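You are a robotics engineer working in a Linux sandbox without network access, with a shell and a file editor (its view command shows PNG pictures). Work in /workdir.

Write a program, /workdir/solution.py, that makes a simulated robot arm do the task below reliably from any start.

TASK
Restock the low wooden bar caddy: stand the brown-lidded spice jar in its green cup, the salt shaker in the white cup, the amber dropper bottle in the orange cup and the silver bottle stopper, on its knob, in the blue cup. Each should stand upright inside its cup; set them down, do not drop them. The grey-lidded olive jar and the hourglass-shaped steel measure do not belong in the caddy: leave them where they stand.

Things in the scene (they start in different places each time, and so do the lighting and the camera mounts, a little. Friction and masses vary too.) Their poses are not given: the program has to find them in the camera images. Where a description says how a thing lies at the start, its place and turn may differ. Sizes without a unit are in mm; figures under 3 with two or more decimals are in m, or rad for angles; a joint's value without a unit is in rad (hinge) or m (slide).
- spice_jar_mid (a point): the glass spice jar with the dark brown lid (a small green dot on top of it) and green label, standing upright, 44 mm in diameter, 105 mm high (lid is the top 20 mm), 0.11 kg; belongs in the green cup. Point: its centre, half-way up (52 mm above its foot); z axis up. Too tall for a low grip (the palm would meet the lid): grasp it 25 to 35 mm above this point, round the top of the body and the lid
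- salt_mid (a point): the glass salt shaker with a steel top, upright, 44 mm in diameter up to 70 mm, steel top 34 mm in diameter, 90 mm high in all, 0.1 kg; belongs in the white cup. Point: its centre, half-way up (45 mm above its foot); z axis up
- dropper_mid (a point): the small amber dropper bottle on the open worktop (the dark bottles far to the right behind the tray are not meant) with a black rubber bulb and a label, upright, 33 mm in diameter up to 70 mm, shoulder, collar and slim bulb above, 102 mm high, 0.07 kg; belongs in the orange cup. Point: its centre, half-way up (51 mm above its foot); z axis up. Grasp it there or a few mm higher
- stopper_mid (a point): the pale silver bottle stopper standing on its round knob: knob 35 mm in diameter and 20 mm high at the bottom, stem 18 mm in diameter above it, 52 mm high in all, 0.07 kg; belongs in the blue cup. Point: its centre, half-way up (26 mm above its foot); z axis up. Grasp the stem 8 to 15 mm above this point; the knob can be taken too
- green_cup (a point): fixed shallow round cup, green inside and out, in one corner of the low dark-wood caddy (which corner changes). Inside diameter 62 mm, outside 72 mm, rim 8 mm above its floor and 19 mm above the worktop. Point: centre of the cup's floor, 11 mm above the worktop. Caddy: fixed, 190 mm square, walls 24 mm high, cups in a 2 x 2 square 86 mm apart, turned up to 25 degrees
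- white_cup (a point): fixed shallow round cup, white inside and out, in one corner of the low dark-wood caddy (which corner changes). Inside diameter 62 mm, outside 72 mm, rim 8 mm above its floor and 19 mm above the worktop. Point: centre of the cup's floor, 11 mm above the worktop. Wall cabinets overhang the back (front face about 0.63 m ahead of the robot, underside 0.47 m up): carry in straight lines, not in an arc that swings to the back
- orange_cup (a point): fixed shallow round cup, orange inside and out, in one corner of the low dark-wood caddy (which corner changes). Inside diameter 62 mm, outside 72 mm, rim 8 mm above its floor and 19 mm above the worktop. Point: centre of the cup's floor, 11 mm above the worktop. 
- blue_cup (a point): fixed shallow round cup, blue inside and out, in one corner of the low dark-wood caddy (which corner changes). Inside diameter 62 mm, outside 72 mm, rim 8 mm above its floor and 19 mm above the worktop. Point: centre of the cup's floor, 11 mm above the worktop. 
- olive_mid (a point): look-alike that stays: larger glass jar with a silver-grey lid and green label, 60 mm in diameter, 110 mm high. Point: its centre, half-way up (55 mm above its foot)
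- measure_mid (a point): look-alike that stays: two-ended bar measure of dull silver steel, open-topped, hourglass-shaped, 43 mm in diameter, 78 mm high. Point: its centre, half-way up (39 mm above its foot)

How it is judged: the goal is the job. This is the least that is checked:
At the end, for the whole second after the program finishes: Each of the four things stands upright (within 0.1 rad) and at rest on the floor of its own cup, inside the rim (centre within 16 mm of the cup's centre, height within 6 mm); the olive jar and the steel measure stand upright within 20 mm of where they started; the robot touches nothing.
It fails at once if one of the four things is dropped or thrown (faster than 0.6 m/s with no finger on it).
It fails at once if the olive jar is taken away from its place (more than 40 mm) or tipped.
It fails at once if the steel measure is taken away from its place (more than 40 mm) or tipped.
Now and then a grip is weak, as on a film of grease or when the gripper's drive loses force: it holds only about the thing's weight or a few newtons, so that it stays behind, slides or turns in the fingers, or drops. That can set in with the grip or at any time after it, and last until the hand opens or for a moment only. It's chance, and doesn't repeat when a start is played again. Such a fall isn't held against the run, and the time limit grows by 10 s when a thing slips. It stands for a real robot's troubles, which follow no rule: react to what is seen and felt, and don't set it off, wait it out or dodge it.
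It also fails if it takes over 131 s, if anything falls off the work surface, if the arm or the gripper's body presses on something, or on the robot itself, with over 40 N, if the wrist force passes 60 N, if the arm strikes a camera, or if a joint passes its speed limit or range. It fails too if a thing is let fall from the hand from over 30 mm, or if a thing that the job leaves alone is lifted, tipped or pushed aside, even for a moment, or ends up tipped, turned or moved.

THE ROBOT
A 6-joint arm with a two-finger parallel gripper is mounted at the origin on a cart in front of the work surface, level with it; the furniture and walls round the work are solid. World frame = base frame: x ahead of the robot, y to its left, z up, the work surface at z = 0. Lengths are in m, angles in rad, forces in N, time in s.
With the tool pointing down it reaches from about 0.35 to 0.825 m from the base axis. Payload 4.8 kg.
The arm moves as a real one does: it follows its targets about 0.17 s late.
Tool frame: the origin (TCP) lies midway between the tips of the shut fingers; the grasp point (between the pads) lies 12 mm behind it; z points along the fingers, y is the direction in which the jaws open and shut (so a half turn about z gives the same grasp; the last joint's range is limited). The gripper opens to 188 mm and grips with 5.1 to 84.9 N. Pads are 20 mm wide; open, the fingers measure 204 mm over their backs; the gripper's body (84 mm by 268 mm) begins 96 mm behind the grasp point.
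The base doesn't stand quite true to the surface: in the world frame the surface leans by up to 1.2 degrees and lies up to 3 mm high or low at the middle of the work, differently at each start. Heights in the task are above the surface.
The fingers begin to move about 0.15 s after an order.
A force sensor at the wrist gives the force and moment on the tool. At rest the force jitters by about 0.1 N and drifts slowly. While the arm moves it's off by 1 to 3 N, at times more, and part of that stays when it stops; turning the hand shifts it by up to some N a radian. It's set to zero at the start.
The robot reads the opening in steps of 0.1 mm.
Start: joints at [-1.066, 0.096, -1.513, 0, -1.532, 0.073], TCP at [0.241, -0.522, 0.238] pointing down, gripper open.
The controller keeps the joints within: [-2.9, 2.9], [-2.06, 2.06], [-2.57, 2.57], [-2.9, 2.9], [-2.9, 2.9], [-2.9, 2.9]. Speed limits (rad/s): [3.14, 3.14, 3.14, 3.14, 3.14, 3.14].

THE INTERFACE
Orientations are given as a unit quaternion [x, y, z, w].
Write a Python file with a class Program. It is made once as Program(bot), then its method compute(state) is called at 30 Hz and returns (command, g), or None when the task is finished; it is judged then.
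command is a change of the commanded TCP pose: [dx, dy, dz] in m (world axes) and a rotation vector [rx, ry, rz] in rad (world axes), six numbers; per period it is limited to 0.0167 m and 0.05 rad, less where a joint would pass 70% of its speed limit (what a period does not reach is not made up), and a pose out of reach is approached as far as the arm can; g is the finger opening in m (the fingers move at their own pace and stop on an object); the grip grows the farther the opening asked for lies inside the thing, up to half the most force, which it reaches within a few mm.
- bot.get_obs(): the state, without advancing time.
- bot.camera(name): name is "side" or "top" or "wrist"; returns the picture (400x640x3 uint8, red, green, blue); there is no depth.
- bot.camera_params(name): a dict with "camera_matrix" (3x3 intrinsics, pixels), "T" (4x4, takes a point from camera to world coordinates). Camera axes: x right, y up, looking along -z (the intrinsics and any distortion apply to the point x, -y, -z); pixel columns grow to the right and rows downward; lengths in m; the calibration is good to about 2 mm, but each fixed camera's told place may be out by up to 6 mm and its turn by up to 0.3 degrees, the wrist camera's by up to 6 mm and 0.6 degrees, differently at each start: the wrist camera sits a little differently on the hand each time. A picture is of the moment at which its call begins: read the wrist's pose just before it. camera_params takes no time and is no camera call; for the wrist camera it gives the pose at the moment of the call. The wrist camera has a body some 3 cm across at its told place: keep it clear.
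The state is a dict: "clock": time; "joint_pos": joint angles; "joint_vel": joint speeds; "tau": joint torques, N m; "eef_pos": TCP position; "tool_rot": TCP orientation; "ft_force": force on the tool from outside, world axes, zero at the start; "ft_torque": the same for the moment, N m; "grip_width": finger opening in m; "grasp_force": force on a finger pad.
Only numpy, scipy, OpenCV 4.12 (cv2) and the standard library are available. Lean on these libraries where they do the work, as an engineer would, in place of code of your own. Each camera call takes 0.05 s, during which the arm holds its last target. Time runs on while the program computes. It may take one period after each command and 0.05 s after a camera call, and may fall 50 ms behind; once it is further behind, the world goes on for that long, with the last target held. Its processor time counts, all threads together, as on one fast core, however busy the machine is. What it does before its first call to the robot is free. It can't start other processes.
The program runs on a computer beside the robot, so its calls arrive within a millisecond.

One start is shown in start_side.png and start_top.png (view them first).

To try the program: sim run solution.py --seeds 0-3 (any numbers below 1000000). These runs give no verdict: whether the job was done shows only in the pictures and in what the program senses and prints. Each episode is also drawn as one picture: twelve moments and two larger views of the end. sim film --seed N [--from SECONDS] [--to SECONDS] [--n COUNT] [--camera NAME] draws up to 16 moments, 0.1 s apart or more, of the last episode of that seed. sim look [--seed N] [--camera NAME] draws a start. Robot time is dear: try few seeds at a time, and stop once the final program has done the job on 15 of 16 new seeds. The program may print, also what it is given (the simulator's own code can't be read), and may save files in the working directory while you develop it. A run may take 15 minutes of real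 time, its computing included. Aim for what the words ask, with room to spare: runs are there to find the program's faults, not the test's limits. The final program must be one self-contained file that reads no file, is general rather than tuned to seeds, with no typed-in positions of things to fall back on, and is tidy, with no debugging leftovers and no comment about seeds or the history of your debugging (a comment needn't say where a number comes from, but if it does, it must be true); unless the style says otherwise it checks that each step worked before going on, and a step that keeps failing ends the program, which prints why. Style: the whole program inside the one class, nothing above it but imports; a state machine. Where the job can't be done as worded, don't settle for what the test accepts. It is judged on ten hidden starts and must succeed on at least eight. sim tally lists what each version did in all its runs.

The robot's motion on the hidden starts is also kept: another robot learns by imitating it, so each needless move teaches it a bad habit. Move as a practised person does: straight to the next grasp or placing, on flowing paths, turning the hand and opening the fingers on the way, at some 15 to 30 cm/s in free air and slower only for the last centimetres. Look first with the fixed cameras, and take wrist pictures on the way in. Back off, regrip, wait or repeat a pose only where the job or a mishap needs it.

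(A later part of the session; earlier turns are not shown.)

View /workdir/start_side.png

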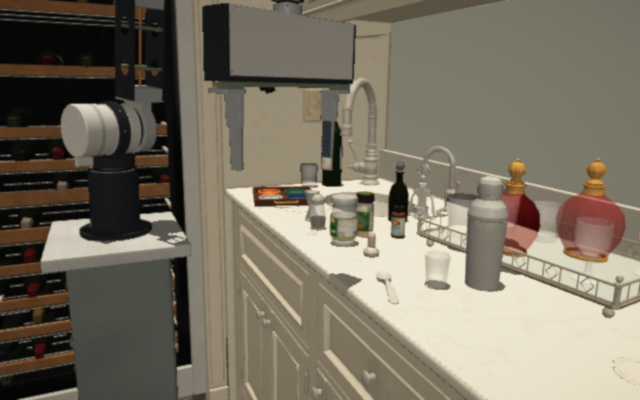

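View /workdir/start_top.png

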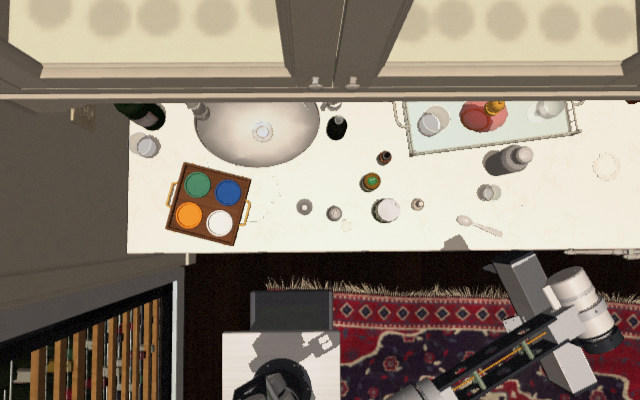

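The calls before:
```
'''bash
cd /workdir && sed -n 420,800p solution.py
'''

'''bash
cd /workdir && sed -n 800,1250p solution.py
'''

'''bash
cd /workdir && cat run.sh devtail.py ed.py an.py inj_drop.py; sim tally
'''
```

```text
        self.mishap(f"the {name} is not seen standing in its cup", name)
        return False

    def grip_weak(self):
        return (self.slipping or self.obs["grasp_force"] < self.FIRM
                or abs(self.obs["grip_width"] - self.grip_width) > 0.0025)

    def lost(self):
        """Whether the fingers have shut on nothing. A thing that stayed behind is gone for again;
        one that fell is searched for, and so are those in the caddy that it may have struck."""
        if self.obs["grip_width"] > 0.006:
            return False
        if self.lying is None and np.linalg.norm((self.hand() - self.grip_point)[:2]) < 0.01:
            self.put(self.thing, self.grip_point[:2], 0.005, self.base[self.thing])
            self.mishap(f"the {self.thing} stayed behind")
            return True
        self.put(self.thing, self.hand()[:2], 0.03)
        struck = [n for n in self.done if np.linalg.norm(self.place(n) - self.hand()[:2]) < 0.2]
        self.mishap(f"lost the {self.thing}", self.thing, *struck)
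        return True

    def hand(self):
        """Where the grasp point is."""
        return self.obs["eef_pos"] - Rotation.from_quat(self.obs["tool_rot"]).apply(self.TIP * self.UP)

    def force_step(self):
        """Wrist force of the last two periods, above that of the half second before."""
        force = np.array([o["ft_force"] for o in self.history])
        return force[-2:] - np.median(force[:-3] if len(force) > 3 else force, axis=0)

    def touched(self):
        push = self.force_step()[:, 2]
        return push.min() > 2.5 or push[-1] > 7

    def bumped(self):
        """A sudden large force; not counted while the force of an earlier one may be fading."""
        return self.now - self.entered > 0.6 and np.linalg.norm(self.force_step(), axis=1).min() > 15

    def arrived(self):
        """Whether the hand is at its target; a lasting miss is added to the next command."""
        miss = self.pose[:3] - self.hand()
        if np.linalg.norm(miss[:2]) < 0.0025 and abs(miss[2]) < 0.008:
            return True
        if self.along > self.route["time"][-1] + 0.3:
            self.sent_tcp = self.sent_tcp - 0.1 * miss
        return False

    # ------------------------------------------------------------------ moving

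    @staticmethod
    def rotation(pose):
        pose = np.asarray(pose)
        angles = np.stack([pose[..., 3], -pose[..., 4], np.full(pose.shape[:-1], np.pi)], axis=-1)
        return Rotation.from_euler("ZYX", angles)

    def command(self):
        """The step from the pose last commanded towards self.pose, within the period's limits."""
        rot = self.rotation(self.pose)
        shift = self.pose[:3] + rot.apply(self.TIP * self.UP) - self.sent_tcp
        turn = (rot * self.sent_rot.inv()).as_rotvec()
        shift *= min(1, 0.0165 / (np.linalg.norm(shift) + 1e-12))
        turn *= min(1, 0.049 / (np.linalg.norm(turn) + 1e-12))
        self.sent_tcp = self.sent_tcp + shift
        self.sent_rot = Rotation.from_rotvec(turn) * self.sent_rot
        return np.r_[shift, turn]

    def arch(self, start, goal, cruise, leave, arrive):
        """A route straight up to the height leave, in a curve to cruise, across, and in a curve
        to the height arrive, from where it goes straight down. The hand turns on the way across."""
        a, b = start[:3], goal[:3]
        high_a, high_b = np.r_[a[:2], max(cruise, a[2])], np.r_[b[:2], cruise]
        across = high_b - high_a
        bend = across * min(0.5, 0.07 / (np.linalg.norm(across) + 1e-9))
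        low_a = np.r_[a[:2], np.clip(max(leave, cruise - 0.07), a[2], high_a[2])]
        low_b = np.r_[b[:2], np.clip(max(arrive, cruise - 0.07), b[2], cruise)]
        u = np.linspace(0, 1, 40)[:, None]
        blend = np.hstack([(1 - u) ** 2, 2 * u * (1 - u), u ** 2])
        points = np.vstack([a, blend @ [low_a, high_a, high_a + bend],
                            blend @ [high_b - bend, high_b, low_b], b])
        length = np.r_[0, np.cumsum(np.linalg.norm(np.diff(points, axis=0), axis=1) + 1e-9)]
        s = np.linspace(0, length[-1], int(length[-1] / 0.002) + 3)
        first, last = length[1], length[-2]
        share = np.clip((s - first) / (last - first), 0, 1)
        share = 0.4 * share + 0.6 * share ** 2 * (3 - 2 * share)
        poses = np.column_stack([np.interp(s, length, p) for p in points.T]
                                + [start[3:] + share[:, None] * (goal[3:] - start[3:])])
        route = {"poses": poses, "s": s, "share": share, "bends": (first, last), "room": self.ROOM}
        self.schedule(route)
        return route

    def line(self, point):
        return self.arch(self.pose, np.r_[point, self.pose[3:]], point[2], point[2], point[2])

    def schedule(self, route, lift=0.0, creep=0.0):
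        """Give a route its times. Its first stretch, of length lift, is taken gently, and its
        last, of length creep, slowly enough to stop on touch."""
        poses, s = route["poses"], route["s"]
        slope = np.gradient(poses, s, axis=0)
        curvature = np.linalg.norm(np.gradient(slope[:, :3], s, axis=0), axis=1)
        speed = np.minimum.reduce([
            np.select([s[-1] - s < min(creep, 0.011), s[-1] - s < creep,
                       (s[-1] - s < creep + 0.01) | (s < lift)], [0.018, 0.035, 0.12], self.SPEED),
            np.sqrt(1.3 * self.ACCELERATION / (curvature + 1e-6)).clip(0.06),
            self.TURN_RATE / (np.linalg.norm(slope[:, 3:], axis=1) + 1e-6)])
        speed[[0, -1]] = 0
        gain = 2 * self.ACCELERATION * s
        square = np.minimum.accumulate(speed ** 2 - gain) + gain
        square = np.minimum.accumulate((square + gain)[::-1])[::-1] - gain
        speed = np.sqrt(square.clip(1e-8))
        route["time"] = np.r_[0, np.cumsum(2 * np.diff(s) / (speed[1:] + speed[:-1]))]
        route["leave"], route["arrive"] = np.interp(route["bends"], s, route["time"])

    def start(self, route, shots=(), aim=None):
        """Set off on a route. shots are times for pictures; aim() is its end as now best known."""
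        self.route, self.shots, self.aim = route, sorted(shots), aim
        self.planned_aim = aim() if aim else None
        self.along, self.pace, self.halted, self.correction = 0.0, 1.0, 0.0, np.zeros(3)

    def advance(self, halt=False):
        """Move on along the route, or brake on it. Returns whether its end is commanded."""
        route = self.route
        self.pace = np.clip(self.pace + (-4 if halt else 4) * self.dt, 0, 1)
        self.halted = self.halted + self.dt if self.pace == 0 else 0.0
        self.along += self.pace * self.dt
        if self.shots and self.along >= self.shots[0]:
            self.shots.pop(0)
            self.shutter = True
        # A picture holds the arm for 0.05 s; half of that is made up beforehand.
        time = self.along + 0.025 * self.pace * self.shutter
        self.pose = np.array([np.interp(time, route["time"], p) for p in route["poses"].T])
        if self.aim:
            change = self.aim() - self.planned_aim - self.correction
            self.correction += change * min(0.5, 0.002 / (np.linalg.norm(change) + 1e-9))
            self.pose[:3] += np.interp(time, route["time"], route["share"]) * self.correction
        return self.along >= route["time"][-1]

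    # ------------------------------------------------------------------ planning

    def grasp_opening(self):
        if self.lying is None:
            return self.JOBS[self.thing][2] + self.PLAY
        return 2 * self.SIZES[self.thing][0] + 0.7 * self.PLAY

    def grasp_point(self):
        radius, height = self.SIZES[self.thing]
        grasp = self.JOBS[self.thing][1]
        if self.lying is None:
            return self.point(self.thing, grasp)
        return self.point(self.thing, max(radius, 0.0185)) + (grasp - height / 2) * self.axis(self.lying)

    def axis(self, heading):
        """The direction from a thing's foot to its top."""
        return self.UP if heading is None else np.array([np.cos(heading), np.sin(heading), 0])

    def set_point(self):
        """Where the grasp point is when the thing stands in its cup, or on the spot chosen."""
        cup, hang = self.JOBS[self.thing][0], self.hang
        if self.holding and self.lying is None:
            hang = self.grip_point[2] - self.point(self.thing, 0)[2]
        floor = self.point(cup, self.CUP_FLOOR) if self.spot is None else self.above(self.spot, 0)
        return floor + hang * self.UP

    def top_of(self, name):
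        radius, height = self.SIZES[name]
        return self.point(name, 2 * radius if name == self.thing and self.lying is not None else height)[2]

    def cup_distance(self, xy):
        return np.min([np.linalg.norm(xy - self.place(cup), axis=-1) for cup in self.CUPS], axis=0)

    def free_spots(self, near):
        """Places on the open worktop with room to stand the thing, nearest first."""
        spots = np.array(list(itertools.product(np.arange(0.40, 0.57, 0.04), np.arange(-0.45, 0.3, 0.04))))
        free = self.cup_distance(spots) > 0.115
        for name in set(self.SIZES) - {self.thing}:
            free &= np.linalg.norm(spots - self.place(name), axis=1) > self.SIZES[name][0] + 0.055
        return sorted(spots[free], key=lambda xy: np.linalg.norm(xy - near))

    def order_cost(self, order):
        """Empty travel in m, plus a charge for each carry that has to go over something."""
        places = {n: self.place(n) for n in self.SIZES}
        at, cost = self.pose[:2], 0.0
        for name in order:
            start, cup = places.pop(name), self.place(self.JOBS[name][0])
            others, way = np.array(list(places.values())) - start, cup - start
            share = np.clip(others @ way / (way @ way + 1e-9), 0, 1)
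            blocked = np.linalg.norm(others - share[:, None] * way, axis=1).min() < 0.065
            cost += np.linalg.norm(start - at) + 0.4 * blocked
            at = places[name] = cup
        return cost

    def arm(self, poses, rot):
        """For hand poses: the wrist's centre, the forearm's direction, the wrist's bending axis,
        and how far (rad) the joints stay from their limits and from a stretched-out wrist."""
        tool = rot[:, :, 2]
        wrist = centre = poses[:, :3] - self.HAND * tool
        for _ in range(3):
            heading = np.arctan2(centre[:, 1], centre[:, 0])
            out, up = np.hypot(centre[:, 0], centre[:, 1]), centre[:, 2] - self.SHOULDER
            span = np.hypot(out, up)
            a, b = self.UPPER_ARM, self.FOREARM
            elbow = np.arccos(np.clip((span ** 2 - a * a - b * b) / (2 * a * b), -1, 1))
            pitch = np.arctan2(out, up) + np.arctan2(a * np.sin(elbow), b + a * np.cos(elbow))
            forearm = np.column_stack([np.sin(pitch) * np.cos(heading),
                                       np.sin(pitch) * np.sin(heading), np.cos(pitch)])
            axis = np.cross(forearm, tool)
            axis /= np.linalg.norm(axis, axis=1, keepdims=True) + 1e-9
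            centre = wrist + self.WRIST_OFFSET * axis
        left = np.column_stack([-np.sin(heading), np.cos(heading), 0 * heading])
        roll, bend, spin = (np.arccos(np.clip((u * v).sum(axis=1), -1, 1))
                            for u, v in ((axis, left), (forearm, tool), (axis, -rot[:, :, 1])))
        margin = np.min([elbow - 0.4, 2.5 - elbow, 2.3 - roll, bend - 0.45, 2.2 - bend, 2.75 - spin], axis=0)
        return centre, forearm, axis, margin

    def clearance(self, poses, carrying=False, beside=None):
        """For each pose, the least distance of hand, wrist and load from the surroundings. The
        thing worked on and one standing at beside, between the fingers, do not count."""
        rot = self.rotation(poses).as_matrix()
        jaw = self.grasp_opening() / 2 + 0.003
        # The hand as balls (x, y, z, radius) about the grasp point: fingers, body, camera, bracket.
        balls = [(0, side * jaw, z, r) for side in (-1, 1)
                 for z, r in ((0.004, 0.009), (-0.025, 0.01), (-0.055, 0.014), (-0.08, 0.014))]
        balls += [(x, y, -0.108, 0.012) for x in (-0.032, 0, 0.032) for y in np.linspace(-0.124, 0.124, 9)]
        balls += [(x, y, -0.185, 0.012) for x in (-0.032, 0.032) for y in np.linspace(-0.124, 0.124, 5)]
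        balls += [(0.076, -0.024, -0.191, 0.025), (-0.06, 0, -0.112, 0.018), (0, 0, -0.27, 0.04)]
        solid = slice(8, len(balls))
        if carrying:
            (radius, height), up = self.SIZES[self.thing], self.axis(self.lying) @ rot[0]
            grasp = self.JOBS[self.thing][1]
            rim = (radius - 0.002) * self.ring[::2] @ [(0, 1, 0), np.cross(up, (0, 1, 0))]
            balls += [(*(point + end * up), 0.002) for point in rim
                      for end in (0.002 - grasp - self.slack, height - grasp)]
        balls = np.array(balls)
        centre, forearm, axis, margin = self.arm(poses, rot)
        links = [centre - 0.05 * axis, centre + 0.04 * axis, centre - 0.12 * forearm, centre - 0.25 * forearm]
        points = np.concatenate([poses[:, None, :3] + balls[:, :3] @ rot.transpose(0, 2, 1),
                                 np.stack(links, axis=1)], axis=1)
        x, y, z = points.astype(np.float32).transpose(2, 0, 1)
        gap = np.minimum(np.minimum(self.WALL_Y - y, self.BACK_X - x),
                         np.maximum(self.CABINET_X - x, self.CABINET_Z - z))
        floor = np.where(self.cup_distance(points[:, solid, :2]) < 0.11, self.CADDY_HEIGHT + 0.005, 0.008)
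        gap[:, solid] = np.minimum(gap[:, solid], z[:, solid] - floor)
        things = [(*self.place(n), self.SIZES[n][0], self.top_of(n)) for n in self.SIZES
                  if n != self.thing and (beside is None or np.linalg.norm(self.place(n) - beside) > 0.015)]
        for px, py, radius, top in np.float32(self.KEEP_OUT + things):
            gap = np.minimum(gap, np.maximum(np.sqrt((x - px) ** 2 + (y - py) ** 2) - radius, z - top))
        return np.minimum((gap - np.r_[balls[:, 3], [0.04] * len(links)]).min(axis=1), 0.2 * margin)

    def crowding(self, room):
        """The cost, in m of travel, of having less room than wanted."""
        return 2 * np.square(np.maximum(1 - room / self.ROOM, 0))

    def best_arch(self, start, goal, lowest, leave, arrive, carrying=False):
        """The lowest arch that has room enough."""
        best = None
        for cruise in lowest + np.arange(0, 0.11, 0.02):
            route = self.arch(start, goal, cruise, leave, arrive)
            moments = np.linspace(0, route["time"][-1], 50)
            samples = route["poses"][np.searchsorted(route["time"], moments)]
            room = self.clearance(samples, carrying, beside=start[:2])
            route["room"] = room.min()
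            route["cost"] = 2 * (cruise - lowest) + self.crowding(room.min())
            if best is None or route["cost"] < best["cost"]:
                best = route
            if room.min() >= min(self.ROOM, room[0], room[-1]) - 0.002:
                break
        return best

    def clear_height(self):
        """The height at which the fingertips are above everything right beside the hand."""
        near = [self.top_of(n) + self.TIP for n in self.SIZES
                if np.linalg.norm(self.place(n) - self.pose[:2]) < 0.04]
        return max(near + [self.pose[2]])

    def plan_reach(self, yaw, lean):
        leave, arrive = self.clear_height(), self.top_of(self.thing) + self.TIP + 0.005
        lowest = max(arrive + 0.04, min(leave + 0.03, 0.16))
        return self.best_arch(self.pose, np.r_[self.grasp_point(), yaw, lean], lowest, leave, arrive)

    def plan_carry(self, start, yaw, lean):
        """A route with the thing in hand; it ends a little below where the thing will stand."""
        stand = self.set_point()
        arrive = stand[2] + self.slack + self.CADDY_HEIGHT - self.CUP_FLOOR
        leave = start[2] + (0.025 if self.lying is None else 0.06)
        goal = np.r_[stand - 0.007 * self.UP, yaw, lean]
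        return self.best_arch(start, goal, max(arrive, leave) + 0.028, leave, arrive, carrying=True)

    def first_free(self, plans):
        """Adopt the first of the plans that has enough room on the way too, or else the roomiest,
        and return its reach. A plan is: yaw and lean at the thing, spot, height of the grasp
        point above the spot, yaw and lean there, room at both ends."""
        best, adopted = None, (None, None, None)
        for turn, self.spot, self.hang, end_turn, room in plans:
            reach = self.plan_reach(*turn)
            carry = self.plan_carry(reach["poses"][-1], *end_turn)
            reach["room"] = min(reach["room"], carry["room"])
            if best is None or reach["room"] > best["room"] + 0.002:
                best, adopted = reach, (self.spot, self.hang, end_turn)
            if reach["room"] > max(min(room, self.ROOM) - 0.006, 0):
                break
        self.spot, self.hang, self.end_turn = adopted
        return best

    def room_above(self, point, yaws, leans):
        """Clearance, by lean and yaw, at a point and 0.1 m above it."""
        poses = np.array([[*point[:2], point[2] + lift, yaw, lean]
                          for lean in leans for yaw in yaws for lift in (0, 0.1)])
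        return self.clearance(poses).reshape(len(leans), len(yaws), 2).min(axis=2)

    def plan_job(self, yaws=np.radians(np.arange(-90, 106, 15)), leans=(0.0, 0.12, 0.24)):
        """Choose the hand's lean and its yaws at the thing and at the cup; returns the reach."""
        self.spot, self.hang, self.slack = None, self.JOBS[self.thing][1], 0.0
        ends = np.radians(np.arange(-90, 106, 15))
        pick = self.room_above(self.grasp_point(), yaws, leans)[:, :, None]
        place = self.room_above(self.set_point(), ends, leans)[:, None, :]
        lean, yaw, end = np.meshgrid(leans, yaws, ends, indexing="ij")
        cost = (self.crowding(pick) + self.crowding(place) + 0.5 * lean + 0.12 * (abs(yaw) + abs(end))
                + 0.06 * (abs(yaw - self.pose[3]) + abs(end - yaw)))
        room = np.minimum(pick, place)
        best = zip(*np.unravel_index(np.argsort(cost, axis=None)[:6], cost.shape))
        return self.first_free(((yaw[i], lean[i]), None, self.hang, (end[i], lean[i]), room[i]) for i in best)

    def plan_righting(self):
        """Plan to grip the lying thing with the hand leaning over its top, and to stand it on a
        free spot by a quarter turn about the jaws' axis. If there is no room to lean, plan to
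        lay it somewhere roomier first. Returns the reach."""
        def facing(heading, sense):
            return (heading + np.pi * (sense > 0) + np.pi) % (2 * np.pi) - np.pi

        self.slack = 0.0
        here, ends, plans = self.place(self.thing), np.radians(np.arange(-150, 151, 15)), []
        grasp, low = self.JOBS[self.thing][1], self.grasp_point()[2] - self.point(self.thing, 0)[2]
        spots = self.free_spots(here)[:36:3]
        for sense, slant in itertools.product((1, -1), np.radians([0, 15, 25, 35, 45, 55, 65])):
            yaw, lean = facing(self.lying, sense), sense * slant
            pick = self.room_above(self.grasp_point(), [yaw], [lean])[0, 0]
            for spot in spots if pick > -0.005 else ():
                way = np.linalg.norm(spot - here)
                if slant > 0:
                    end_lean = lean - sense * np.pi / 2
                    room = np.minimum(self.room_above(self.above(spot, grasp), ends, [end_lean])[0], pick)
                    cost = self.crowding(room) + 0.1 * abs(ends - yaw) + 0.3 * abs(end_lean) + way
                    i = cost.argmin()
                    plans.append((cost[i], ((yaw, lean), spot, grasp, (ends[i], end_lean), room[i])))
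                for heading in (-np.pi / 2, np.pi / 2) if slant < 0.3 else ():
                    then = max(self.room_above(self.above(spot, low), [facing(heading, s)], [0.7 * s])[0, 0]
                               for s in (1, -1))
                    room, end = min(pick, then), facing(heading, sense)
                    plans.append((2 + self.crowding(room) + 0.1 * abs(end - yaw) + way,
                                  ((yaw, lean), spot, low, (end, lean), room)))
        return self.first_free(plan for _, plan in sorted(plans, key=lambda p: p[0])[:30])

    def plan_set_down(self):
        """The shortest free way down for a slipping thing: into its cup, onto the worktop
        right below, or onto a free spot."""
        here = self.pose[:2].copy()
        spots = [None] + self.free_spots(here)[:4]
        if self.cup_distance(here) > 0.095 or np.linalg.norm(here - self.grip_point[:2]) < 0.005:
            spots.append(here)
        plans = []
        for self.spot in spots:
            stand = self.set_point()
            way = np.linalg.norm(stand[:2] - here)
            goal = np.r_[stand - 0.007 * self.UP, self.end_turn if self.spot is None else self.pose[3:]]
            arrive = stand[2] + self.slack + self.CADDY_HEIGHT
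            if way < 0.005:
                route = self.arch(self.pose, goal, self.pose[2], self.pose[2], self.pose[2])
                route["room"] = self.clearance(route["poses"][::3], carrying=True).min()
            else:
                route = self.best_arch(self.pose, goal, max(self.pose[2], arrive + 0.01),
                                       self.pose[2], arrive, carrying=True)
            cost = route["s"][-1] + 0.2 * self.crowding(route["room"]) - 0.08 * (self.spot is None)
            plans.append((cost, self.spot, route))
        _, self.spot, route = min(plans, key=lambda p: p[0])
        return route

    # ------------------------------------------------------------------ estimating

    def place(self, name):
        return self.mean[self.slot[name]].copy()

    def put(self, name, xy, doubt, base=0.0):
```

```text
    def put(self, name, xy, doubt, base=0.0):
        """Start the estimate of a thing's place afresh."""
        self.base[name], self.sightings[name] = base, 0
        slot = self.slot[name]
        self.mean[slot] = xy
        self.cov[slot], self.cov[:, slot] = 0, 0
        self.cov[slot, slot] = doubt ** 2 * np.eye(2)

    def above(self, xy, height):
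        """The point at a height above the worktop, which is not quite level."""
        level, slope = self.mean[12], self.mean[13:15]
        return np.r_[xy - height * slope, level + slope @ np.subtract(xy, (0.5, -0.1)) + height]

    def point(self, name, height):
        return self.above(self.place(name), self.base[name] + height)

    def camera_pose(self, view):
        """The told pose of a picture's camera, with the estimated error taken out."""
        error = self.mean[self.slot[view["name"]]] if view["name"] in self.slot else np.zeros(6)
        rot, at = view["T"][:3, :3], view["T"][:3, 3]
        return rot @ cv2.Rodrigues(error[3:])[0], at + rot @ error[:3]

    def project(self, view, points):
        rot, at = self.camera_pose(view)
        local, matrix = (points - at) @ rot, view["camera_matrix"]
        return local[..., :2] / local[..., 2:] * (-matrix[0, 0], matrix[1, 1]) + matrix[:2, 2]

    def unproject(self, view, pixel, z):
        rot, at = self.camera_pose(view)
        ray = rot @ (np.linalg.solve(view["camera_matrix"], np.r_[pixel, 1]) * (1, -1, -1))
        return at + ray * (z - at[2]) / ray[2]

    def sight(self, view, parts, point, slots, ground, hidden=None, reach=None, least=0.38):
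        """Look for a model near where it is expected, and update the filter if it is there.
        point() is a point of the model as a function of the filter's state in slots."""
        expected = self.project(view, point())
        jacobian = np.zeros((2, len(self.mean)))
        for i in np.r_[tuple(self.slot[s] for s in slots)]:
            self.mean[i] += 1e-5
            jacobian[:, i] = (self.project(view, point()) - expected) / 1e-5
            self.mean[i] -= 1e-5
        noise = (1.2 if view["name"] == "wrist" and slots[-1] in self.SIZES else 0.7) ** 2
        spread = jacobian @ self.cov @ jacobian.T + noise * np.eye(2)
        reach = reach or int(min(3 * np.sqrt(spread.diagonal().max()) + 3, 26))
        score, shift = self.match(view, parts, reach, ground, hidden)[0]
        if score < least or shift @ np.linalg.solve(spread, shift) > 14:
            return False
        gain = self.cov @ jacobian.T @ np.linalg.inv(spread)
        self.mean += gain @ shift
        self.cov -= gain @ spread @ gain.T
        return True

    def observe(self, view, name, **options):
        height = 0.7 * self.SIZES[name][1] if name in self.SIZES else self.CUP_RIM
        return self.sight(view, self.model(name), lambda: self.point(name, height),
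                          (view["name"], "worktop", name), self.ground(name, self.base[name]), **options)

    def see_fingers(self, view, obs):
        """Tell the wrist camera's error from where the fingertips appear."""
        rot, tcp = Rotation.from_quat(obs["tool_rot"]), obs["eef_pos"]
        roots = np.zeros(view["image"].shape[:2], np.uint8)
        roots[int(self.project(view, tcp + rot.apply([0, 0, -0.052]))[1]):] = 1
        for side in (-1, 1):
            pad = tcp + rot.apply([0.005, side * obs["grip_width"] / 2, -0.018])
            self.sight(view, self.finger(side, obs)[:2], lambda: pad, ("wrist",), self.WORKTOP,
                       roots, least=0.47)

    def look(self):
        self.obs = self.bot.get_obs()
        self.use(self.picture("wrist"))

    def use(self, view):
        """Use a wrist picture on the fingers or the load, and on the things most worth it."""
        if not self.holding and abs(self.obs["grip_width"] - self.opening) < 0.001:
            self.see_fingers(view, self.obs)
        names, layers = self.layers(view)
        if self.holding and self.lying is None:
            self.check_load(view, np.uint8(layers > len(names)))
        filled = [self.JOBS[n][0] for n in self.JOBS if self.base[n]]
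        moving = self.thing if self.holding or self.lying is not None else None
        area = np.bincount(layers[::4, ::4].ravel(), minlength=len(names) + 1)
        in_view = [n for i, n in enumerate(names, 1) if area[i] > 25 and n != moving and n not in filled]
        wanted = (self.unchecked, self.JOBS[self.thing][0] if self.holding else self.thing)
        for name in sorted(in_view, key=lambda n: (n not in wanted, self.sightings[n]))[:4]:
            hidden = np.uint8(layers > names.index(name) + 1)
            least = 0.3 if name == self.unchecked else 0.38
            self.sightings[name] += self.observe(view, name, hidden=hidden, least=least)
        self.obs = self.bot.get_obs()

    def layers(self, view):
        """The things from back to front, and a map of which of them (from 1 up) each pixel of a
        wrist picture should show. The hand has the highest number."""
        def nearness(name):
            in_hand = self.holding and name == self.thing
            return 1 if in_hand else -np.linalg.norm(self.place(name) - view["T"][:2, 3])

        names = list(self.CUPS) + sorted(set(self.SIZES) - set(self.missing), key=nearness)
        body = list(itertools.product((-0.02, 0.022), (-0.134, 0.134), (-0.123, -0.15)))
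        body = self.obs["eef_pos"] + Rotation.from_quat(self.obs["tool_rot"]).apply(body)
        hand = self.finger(-1, self.obs) + self.finger(1, self.obs) + [(body, None)]
        layers = np.zeros(view["image"].shape[:2], np.uint8)
        for number, parts in enumerate([self.model(n) for n in names] + [hand], 1):
            self.paint(layers, [(self.project(view, points), number) for points, _ in parts])
        return names, layers

    def check_load(self, view, hidden):
        """Set self.slipping if the thing has slid or turned in the fingers since it was gripped."""
        parts = self.model(self.thing)
        score, shift = self.match(view, parts, 12, self.WORKTOP, hidden)[0]
        if self.grip_mark is None:
            self.grip_mark = shift if score > 0.3 and np.abs(shift).max() < 7 else np.zeros(2)
        elif np.linalg.norm(shift - self.grip_mark) > 3.5:
            fits = [self.match(view, [(p - slide * self.UP, c) for p, c in parts], 4, self.WORKTOP, hidden)
                    for slide in (0, 0.012, 0.024, 0.036)]
            still, *slid = (fit[0][0] for fit in fits)
            self.slipping = max(*slid, score) > max(still + 0.08, 0.3)

    # ------------------------------------------------------------------ seeing

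    def picture(self, camera):
        """A picture with its camera's data, its colours scaled so that the worktop is grey."""
        view = dict(self.bot.camera_params(camera), name=camera)
        rgb, self.camera_at = self.bot.camera(camera), view["T"][:2, 3]
        sample = rgb[::8, ::8].reshape(-1, 3).astype(np.float32)
        light = sample.sum(axis=1)
        white = np.median(sample[light >= np.percentile(light, 85)], axis=0)
        view["image"] = rgb * (self.WORKTOP[0] / white)
        return view

    def ground(self, name, base):
        """The colour against which a thing is seen."""
        if name in self.CUPS or base == self.CUP_RIM:
            return self.WOOD
        return self.CUPS[self.JOBS[name][0]] if base else self.WORKTOP

    def solid(self, cones, foot, axis):
        """A model: convex parts, each as (points, colour)."""
        across = np.cross(axis, (0.06, 0.08, 0.05))
        across /= np.linalg.norm(across)
        ring = self.ring @ [across, np.cross(axis, across)]
        return [(foot + 0.001 * np.vstack([z0 * axis + r0 * ring, z1 * axis + r1 * ring]), colour)
                for z0, r0, z1, r1, colour in cones]

    def posed(self, name, xy, base, heading=None):
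        """A thing's model standing at xy or, given a heading, lying with its middle there."""
        if heading is None:
            return self.solid(self.LOOKS[name], self.above(xy, base), np.r_[-self.mean[13:15], 1])
        radius, height = self.SIZES[name]
        axis = self.axis(heading)
        parts = self.solid(self.LOOKS_LYING[name], self.above(xy, base + radius) - height / 2 * axis, axis)
        camera_at_foot = (self.camera_at - xy) @ axis[:2] < 0
        return parts[::-1] if camera_at_foot else parts

    def model(self, name):
        """A thing's model where it is believed to be."""
        if name == self.thing and self.holding and self.lying is None:
            return self.solid(self.LOOKS[name], self.hand() - self.grip_point + self.point(name, 0), self.UP)
        return self.posed(name, self.place(name), self.base[name], self.lying if name == self.thing else None)

    def finger(self, side, obs):
        rot, jaw = Rotation.from_quat(obs["tool_rot"]), 500 * obs["grip_width"]
        blocks = [([(x, side * (jaw + y), z) for half, inner, outer, z in ends
                    for x in (-half, half) for y in (inner, outer)], colour) for *ends, colour in self.FINGER]
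        return [(obs["eef_pos"] + 0.001 * rot.apply(corners), colour) for corners, colour in blocks]

    @staticmethod
    def paint(canvas, outlines, corner=0, scale=1):
        for pixels, colour in outlines:
            fine = 16 * ((pixels.clip(-3000, 3000) - corner + 0.5) * scale - 0.5)
            cv2.fillConvexPoly(canvas, cv2.convexHull(fine.round().astype(np.int32)), colour, shift=4)
        return canvas

    @staticmethod
    def features(rgb):
        """Edge directions (without and with sign) and hue, all little changed by shade."""
        mix = np.float32([[1 / 3, 1 / 3, 1 / 3], [0.5, -0.5, 0], [0.25, 0.25, -0.5]])
        tone = cv2.transform(cv2.log(rgb + 12), mix)
        gx, gy = cv2.Scharr(tone, -1, 1, 0, scale=1 / 32), cv2.Scharr(tone, -1, 0, 1, scale=1 / 32)
        xx, yy, xy = (cv2.transform(a, np.ones((1, 3))) for a in (gx * gx, gy * gy, gx * gy))
        energy = xx + yy + 0.05 ** 2
        size = np.sqrt(energy)
        edges = cv2.merge([(xx - yy) / energy, 2 * xy / energy, gx[..., 0] / size, gy[..., 0] / size])
        return edges, cv2.split(tone)[1:]

    def match(self, view, parts, reach, ground, hidden=None, count=1):
        """Slide a drawing of a model up to reach pixels over a picture. Returns the count best
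        fits as (score, shift)."""
        outlines = [(self.project(view, points), colour) for points, colour in parts]
        pixels = np.vstack([p for p, _ in outlines])
        corner = np.floor(pixels.min(axis=0)).astype(int) - 4
        w, h = np.ceil(pixels.max(axis=0)).astype(int) + 5 - corner
        if max(w, h) > 320:
            return [(0.0, np.zeros(2))]
        drawing = cv2.rectangle(np.empty((3 * h, 3 * w, 3), np.uint8), (0, 0), (3 * w, 3 * h), ground, -1)
        drawing = cv2.resize(self.paint(drawing, outlines, corner, 3), (w, h), interpolation=cv2.INTER_AREA)
        model, model_hue = self.features(cv2.GaussianBlur(np.float32(drawing), (0, 0), 0.55))
        inside = self.paint(np.zeros((h, w), np.float32), [(p, 1) for p, _ in outlines], corner)
        size, centre = (w + 2 * reach, h + 2 * reach), corner + (np.array([w, h]) - 1) / 2
        edges, hue = self.features(cv2.getRectSubPix(view["image"], size, centre))
        mask = cv2.dilate(inside, np.ones((5, 5)))
        if "blank" in view:
            edges[cv2.warpAffine(view["blank"], np.c_[np.eye(2), reach - corner], size, borderValue=1) > 0] = 0
        if hidden is not None:
            shut = cv2.warpAffine(hidden, np.c_[np.eye(2), reach - corner], size, borderValue=1)
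            free = np.float32(cv2.dilate(shut, np.ones((7, 7))) == 0)
            edges *= free[..., None]
            whole = mask.sum()
            mask, inside = (m * free[reach:-reach, reach:-reach] for m in (mask, inside))
            if mask.sum() < 0.3 * whole:
                return [(0.0, np.zeros(2))]
        model *= mask[..., None]
        inside /= inside.sum() + 1e-6

        def correlate(image, kernel):
            return cv2.matchTemplate(image, kernel, cv2.TM_CCORR)

        power = float(np.square(model).sum()) + 1e-6
        busy = correlate(cv2.transform(edges * edges, np.ones((1, 4))), mask)
        scores = correlate(edges, model) / np.sqrt(power * (busy.clip(0) + 0.1 * power))
        off_hue = np.hypot(*[correlate(a, inside) - (b * inside).sum() for a, b in zip(hue, model_hue)])
        scores -= np.maximum(off_hue - 0.08, 0)
        peaks = np.argwhere(scores == cv2.dilate(scores, np.ones((7, 7))))
        peaks = peaks[np.argsort(-scores[tuple(peaks.T)])[:count]]
        return [(float(scores[j, i]), self.peak(scores, i, j) - reach) for j, i in peaks]

    @staticmethod
    def peak(scores, i, j):
        """A maximum's place to a fraction of a pixel."""
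        if min(i, j) == 0 or max(i, j) == len(scores) - 1:
            return np.array([i, j], float)
        before, after = scores[[j, j - 1], [i - 1, i]], scores[[j, j + 1], [i + 1, i]]
        return (i, j) + 0.5 * (after - before) / (2 * scores[j, i] - before - after + 1e-9)

    def seek(self, view, name, xy, reach, count=1, base=0.0, heading=None):
        """The best fits of a thing near xy, as (score, place)."""
        height = self.SIZES[name][0] if heading is not None else 0.0007 * max(c[2] for c in self.LOOKS[name])
        mark = self.above(xy, base + height)
        pixel = self.project(view, mark)
        fits = self.match(view, self.posed(name, xy, base, heading), reach, self.ground(name, base), count=count)
        return [(score, xy + (self.unproject(view, pixel + shift, mark[2]) - mark)[:2])
                for score, shift in fits]

    def candidates(self, top, side, name):
        """The likeliest places of a thing, as (score, xy). The side view can only speak for a
        place, since things often hide each other there."""
        rows = self.TILES_Y[6:] if name in self.CUPS else self.TILES_Y[:7]
        rough = [fit for xy in itertools.product(self.TILES_X, rows)
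                 for fit in self.seek(top, name, np.array(xy), 17, count=3)]
        found = []
        for _, xy in sorted(rough, key=lambda c: -c[0])[:10]:
            score, xy = self.seek(top, name, xy, 3)[0]
            if score > 0.2 and all(np.linalg.norm(xy - other) > 0.015 for _, other in found):
                if name in self.SIZES:
                    score += 0.7 * max(self.seek(side, name, xy, 7)[0][0] - 0.3, 0)
                found.append((score, xy))
        return sorted(found, key=lambda c: -c[0])[:4]

    def assign(self, names):
        """The best choice of one candidate place for each thing such that no two overlap, and
        the things that a nearly as good choice puts elsewhere."""
        choices = [(sum(score for score, _ in choice), [xy for _, xy in choice])
                   for choice in itertools.product(*(self.options[n] for n in names))]
        apart = (c for c in sorted(choices, key=lambda c: -c[0])
                 if all(np.linalg.norm(a - b) > 0.055 for a, b in itertools.combinations(c[1], 2)))
        (score, places), (rival_score, rival) = next(apart, (0, [])), next(apart, (0, []))
        doubtful = [n for n, a, b in zip(names, places, rival) if a is not b and rival_score > score - 0.12]
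        return dict(zip(names, places)), doubtful

    def find(self, name, near, like=None):
        """Take a wrist picture and search it round near for a thing, standing or lying any way,
        or only for the pose of an earlier find. Returns the best fit with its score."""
        self.obs = self.bot.get_obs()
        view = self.picture("wrist")
        # The edges of the hand and of the other things are left out.
        known = np.uint8(self.layers(view)[1] > len(self.CUPS))
        view["blank"] = cv2.dilate(known, np.ones((5, 5)))
        others = np.array([self.place(n) for n in self.SIZES if n not in self.missing])

        def fit(view, xy, heading, reach):
            in_caddy = self.cup_distance(xy) < 0.05
            base = in_caddy * (self.CUP_FLOOR if heading is None else self.CUP_RIM)
            score, xy = self.seek(view, name, xy, reach, 1, base, heading)[0]
            possible = np.linalg.norm(others - xy, axis=1).min() > 0.035 and xy[0] > 0.36
            score -= 0.6 * max(np.linalg.norm(xy - near) - 0.08, 0)
            return {"score": score * possible, "xy": xy, "heading": heading, "base": base}

        def refine(guess):
            for step in (0.14, 0.05):
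                turns = [None] if guess["heading"] is None else guess["heading"] + np.array([-step, 0, step])
                guess = max((fit(view, guess["xy"], h, 8) for h in turns), key=lambda f: f["score"])
            return guess

        best = refine(fit(view, near, like and like["heading"], 24))
        if not like and best["score"] < 0.55:
            small = {key: cv2.resize(view[key], None, fx=0.4, fy=0.4, interpolation=cv2.INTER_AREA)
                     for key in ("image", "blank")}
            shrink = np.array([[0.4, 0, -0.3], [0, 0.4, -0.3], [0, 0, 1]])
            small = dict(view, camera_matrix=shrink @ view["camera_matrix"], **small)
            tiles = [np.array(xy) for xy in itertools.product(self.TILES_X, self.TILES_Y)
                     if abs(xy[1] - near[1]) < 0.22]
            standing = [fit(small, xy, None, 16) for xy in tiles]
            lying = [fit(small, xy, h, 16) for xy in tiles for h in np.radians(np.arange(0, 360, 20))]
            guesses = [f for group, count in ((standing, 3), (lying, 8))
                       for f in sorted(group, key=lambda f: -f["score"])[:count]]
            best = max([best, *map(refine, guesses)], key=lambda f: f["score"])
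        return best
```

```text
cd /workdir; cat solution.py devtail.py $2 > dev.py; sim run dev.py --seeds $1 | python3 ren.py r

import pickle, time, os
Base=Program
class Program(Base):
    def __init__(s,bot):
        super().__init__(bot); s.L=[]; s.P=[]; s.M=[]; s.tag=None; s.saved=False
    def picture(s,c):
        st=s.bot.get_obs(); v=super().picture(c)
        s.P.append(dict(t=st['clock'],st=st,view={k:x for k,x in v.items() if k!='image'},img=v['image'],state=s.state,thing=s.thing,held=s.thing if s.holding else None,mean=s.mean.copy(),cov=s.cov.copy(),base=dict(s.base),lying=s.lying,m=[]))
        return v
    def observe(s,view,name,**k):
        s.tag=name; r=super().observe(view,name,**k); s.tag=None; return r
    def check_load(s,*a):
        s.tag='load'; r=super().check_load(*a); s.tag=None; return r
    def match(s,view,parts,reach,ground,hidden=None,count=1):
        r=super().match(view,parts,reach,ground,hidden,count)
        if view['name']=='wrist' and s.state!='search': s.P[-1]['m'].append((s.tag or 'finger',float(r[0][0]),r[0][1],reach,[s.project(view,p) for p,_ in parts]))
        return r
    def enter(s,st):
        super().enter(st)
    def compute(s,st):
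        t=time.process_time()
        try: o=super().compute(st)
        except Exception:
            import traceback; print(traceback.format_exc()); o=None
        s.L.append(dict(st=s.obs,state=s.state,thing=s.thing,pose=s.pose.copy(),g=s.opening,cpu=time.process_time()-t,mean=s.mean.copy(),hand=s.hand(),sp=s.set_point() if s.thing else None))
        if o is None:
            for c in('top','side'): s.picture(c)
            for p in s.P: p['img']=cv2.imencode('.jpg',np.clip(p['img']*(200/220),0,255).astype(np.uint8),[1,97])[1]
            f='/workdir/d/t_%d_%d.pkl'%(time.time()*1000,os.getpid()); pickle.dump((s.L,s.P),open(f,'wb')); print('FILE',f)
        return o
def sub(*pairs,f='/workdir/solution.py'):
    s=open(f).read()
    for a,b in zip(pairs[::2],pairs[1::2]):
        assert s.count(a)==1,(s.count(a),a)
        s=s.replace(a,b)
    open(f,'w').write(s)
def between(a,b,new,f='/workdir/solution.py'):
    s=open(f).read();i=s.index(a);j=s.index(b,i) if b else len(s)
    open(f,'w').write(s[:i]+new+s[j:])
import pickle,sys,numpy as np,cv2
np.set_printoptions(precision=1,suppress=True,linewidth=200)
def ld(s):
    L,P=pickle.load(open(f'/workdir/d/r{s}.pkl','rb'))
    for p in P:
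        if p['img'].ndim<3: p['img']=cv2.imdecode(p['img'],1)
    return L,P
def summary(s):
    L,P=ld(s);print('== seed',s,'max cpu %.0f ms'%(1000*max(l['cpu'] for l in L[1:])),'first %.2f'%L[0]['cpu'])
    for i,(a,b) in enumerate(zip(L,L[1:])):
        if a['state']!=b['state']:
            st=b['st'];x=''
            if b['state']=='release': x='h %.1f xy %s Fmax %.1f'%(1000*(b['hand']-b['sp'])[2],1000*(b['hand']-b['sp'])[:2],max(l['st']['ft_force'][2] for l in L[i:i+12]))
            print('%.2f'%st['clock'],b['state'],b['thing'],'w %.1f f %.1f'%(st['grip_width']*1000,st['grasp_force']),x)
def pics(s):
    L,P=ld(s)
    for p in P:
        if p['view']['name']=='wrist': print('%.2f'%p['t'],p['state'],(p['thing'] or '')[:4],' '.join('%s %.2f%s'%(m[0][:4],m[1],m[2]) for m in p['m']))
def sheet(s,idx,f='m0.png',sc=.75):
    L,P=ld(s);P=[p for p in P if p['view']['name']=='wrist'];o=[]
    for i in idx:
        p=P[i];im=p['img'][...,::-1].copy()
        for n,score,sh,r,out in p['m']:
            if score==0: continue
            for u in out[-2:]: cv2.polylines(im,[cv2.convexHull(((u+sh)*16).astype(np.int32))],True,(0,255,0) if score>.4 else (0,0,255),1,cv2.LINE_AA,4)
        cv2.putText(im,'%.2f %s'%(p['t'],p['state']),(5,390),0,.8,(0,255,255),2);o.append(cv2.resize(im,None,fx=sc,fy=sc,interpolation=cv2.INTER_AREA))
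    while len(o)%4:o.append(o[0]*0)
    cv2.imwrite(f,np.vstack([np.hstack(o[i:i+4]) for i in range(0,len(o),4)]))
if __name__=='__main__':
    for s in sys.argv[2:]:
        if 's' in sys.argv[1]: summary(s)
        if 'p' in sys.argv[1]: pics(s)
B2=Program
class Program(B2):
    def __init__(s,bot): super().__init__(bot); s.inj={}; s.t0=-9; s.rng=np.random.default_rng(); s.dur=.2
    def state_carry(s):
        if s.thing not in s.inj and s.lying is None:
            if not s.inj and s.thing!='stopper':
                s.inj[s.thing]=1; s.t0=s.now; s.dur=.9; print('INJECT loose at lift',s.thing)
            elif len(s.inj)<2 or s.thing=='stopper':
                if s.along>.6 and s.pose[1]>s.rng.uniform(-.15,.1):
                    s.inj[s.thing]=1; s.t0=s.now; s.dur=.2; print('INJECT drop',s.thing,round(s.now,1),s.pose.round(2))
        super().state_carry()
    def compute(s,st):
        o=super().compute(st)
        if o and s.now-s.t0<s.dur and s.holding: o=(o[0],s.grip_width+(.012 if s.dur<.5 else .002))
        return o
version 1, grab.py: 2 runs, on seeds 1-2; peak wrist force 2 N, highest fall 0 mm, largest shift of a thing to be left alone 0 mm
version 2, grab.py: 60 runs, on seeds 0-59; peak wrist force 2 N, highest fall 0 mm, largest shift of a thing to be left alone 0 mm
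version 3, fly.py: 2 runs, on seeds 2,20; peak wrist force 4 N, highest fall 0 mm, largest shift of a thing to be left alone 0 mm
version 4, dev.py: 1 runs, on seeds 0; peak wrist force 11 N, highest fall 0 mm, largest shift of a thing to be left alone 0 mm
version 5, dev.py: 6 runs, on seeds 1-6; peak wrist force 13 N, highest fall 0 mm, largest shift of a thing to be left alone 0 mm
version 6, dev.py: 1 runs, on seeds 56; peak wrist force 14 N, highest fall 0 mm, largest shift of a thing to be left alone 0 mm
version 7, dev.py: 2 runs, on seeds 10,14; peak wrist force 44 N, highest fall 91 mm, largest shift of a thing to be left alone 0 mm
version 8, dev.py: 5 runs, on seeds 3,11-12,23,36; peak wrist force 16 N, highest fall 16 mm, largest shift of a thing to be left alone 0 mm
version 9, dev.py: 3 runs, on seeds 10,14,36; peak wrist force 14 N, highest fall 115 mm, largest shift of a thing to be left alone 0 mm
version 10, dev.py: 3 runs, on seeds 14,36,47; peak wrist force 24 N, highest fall 43 mm, largest shift of a thing to be left alone 0 mm
The program as it stands hasn't run.
```

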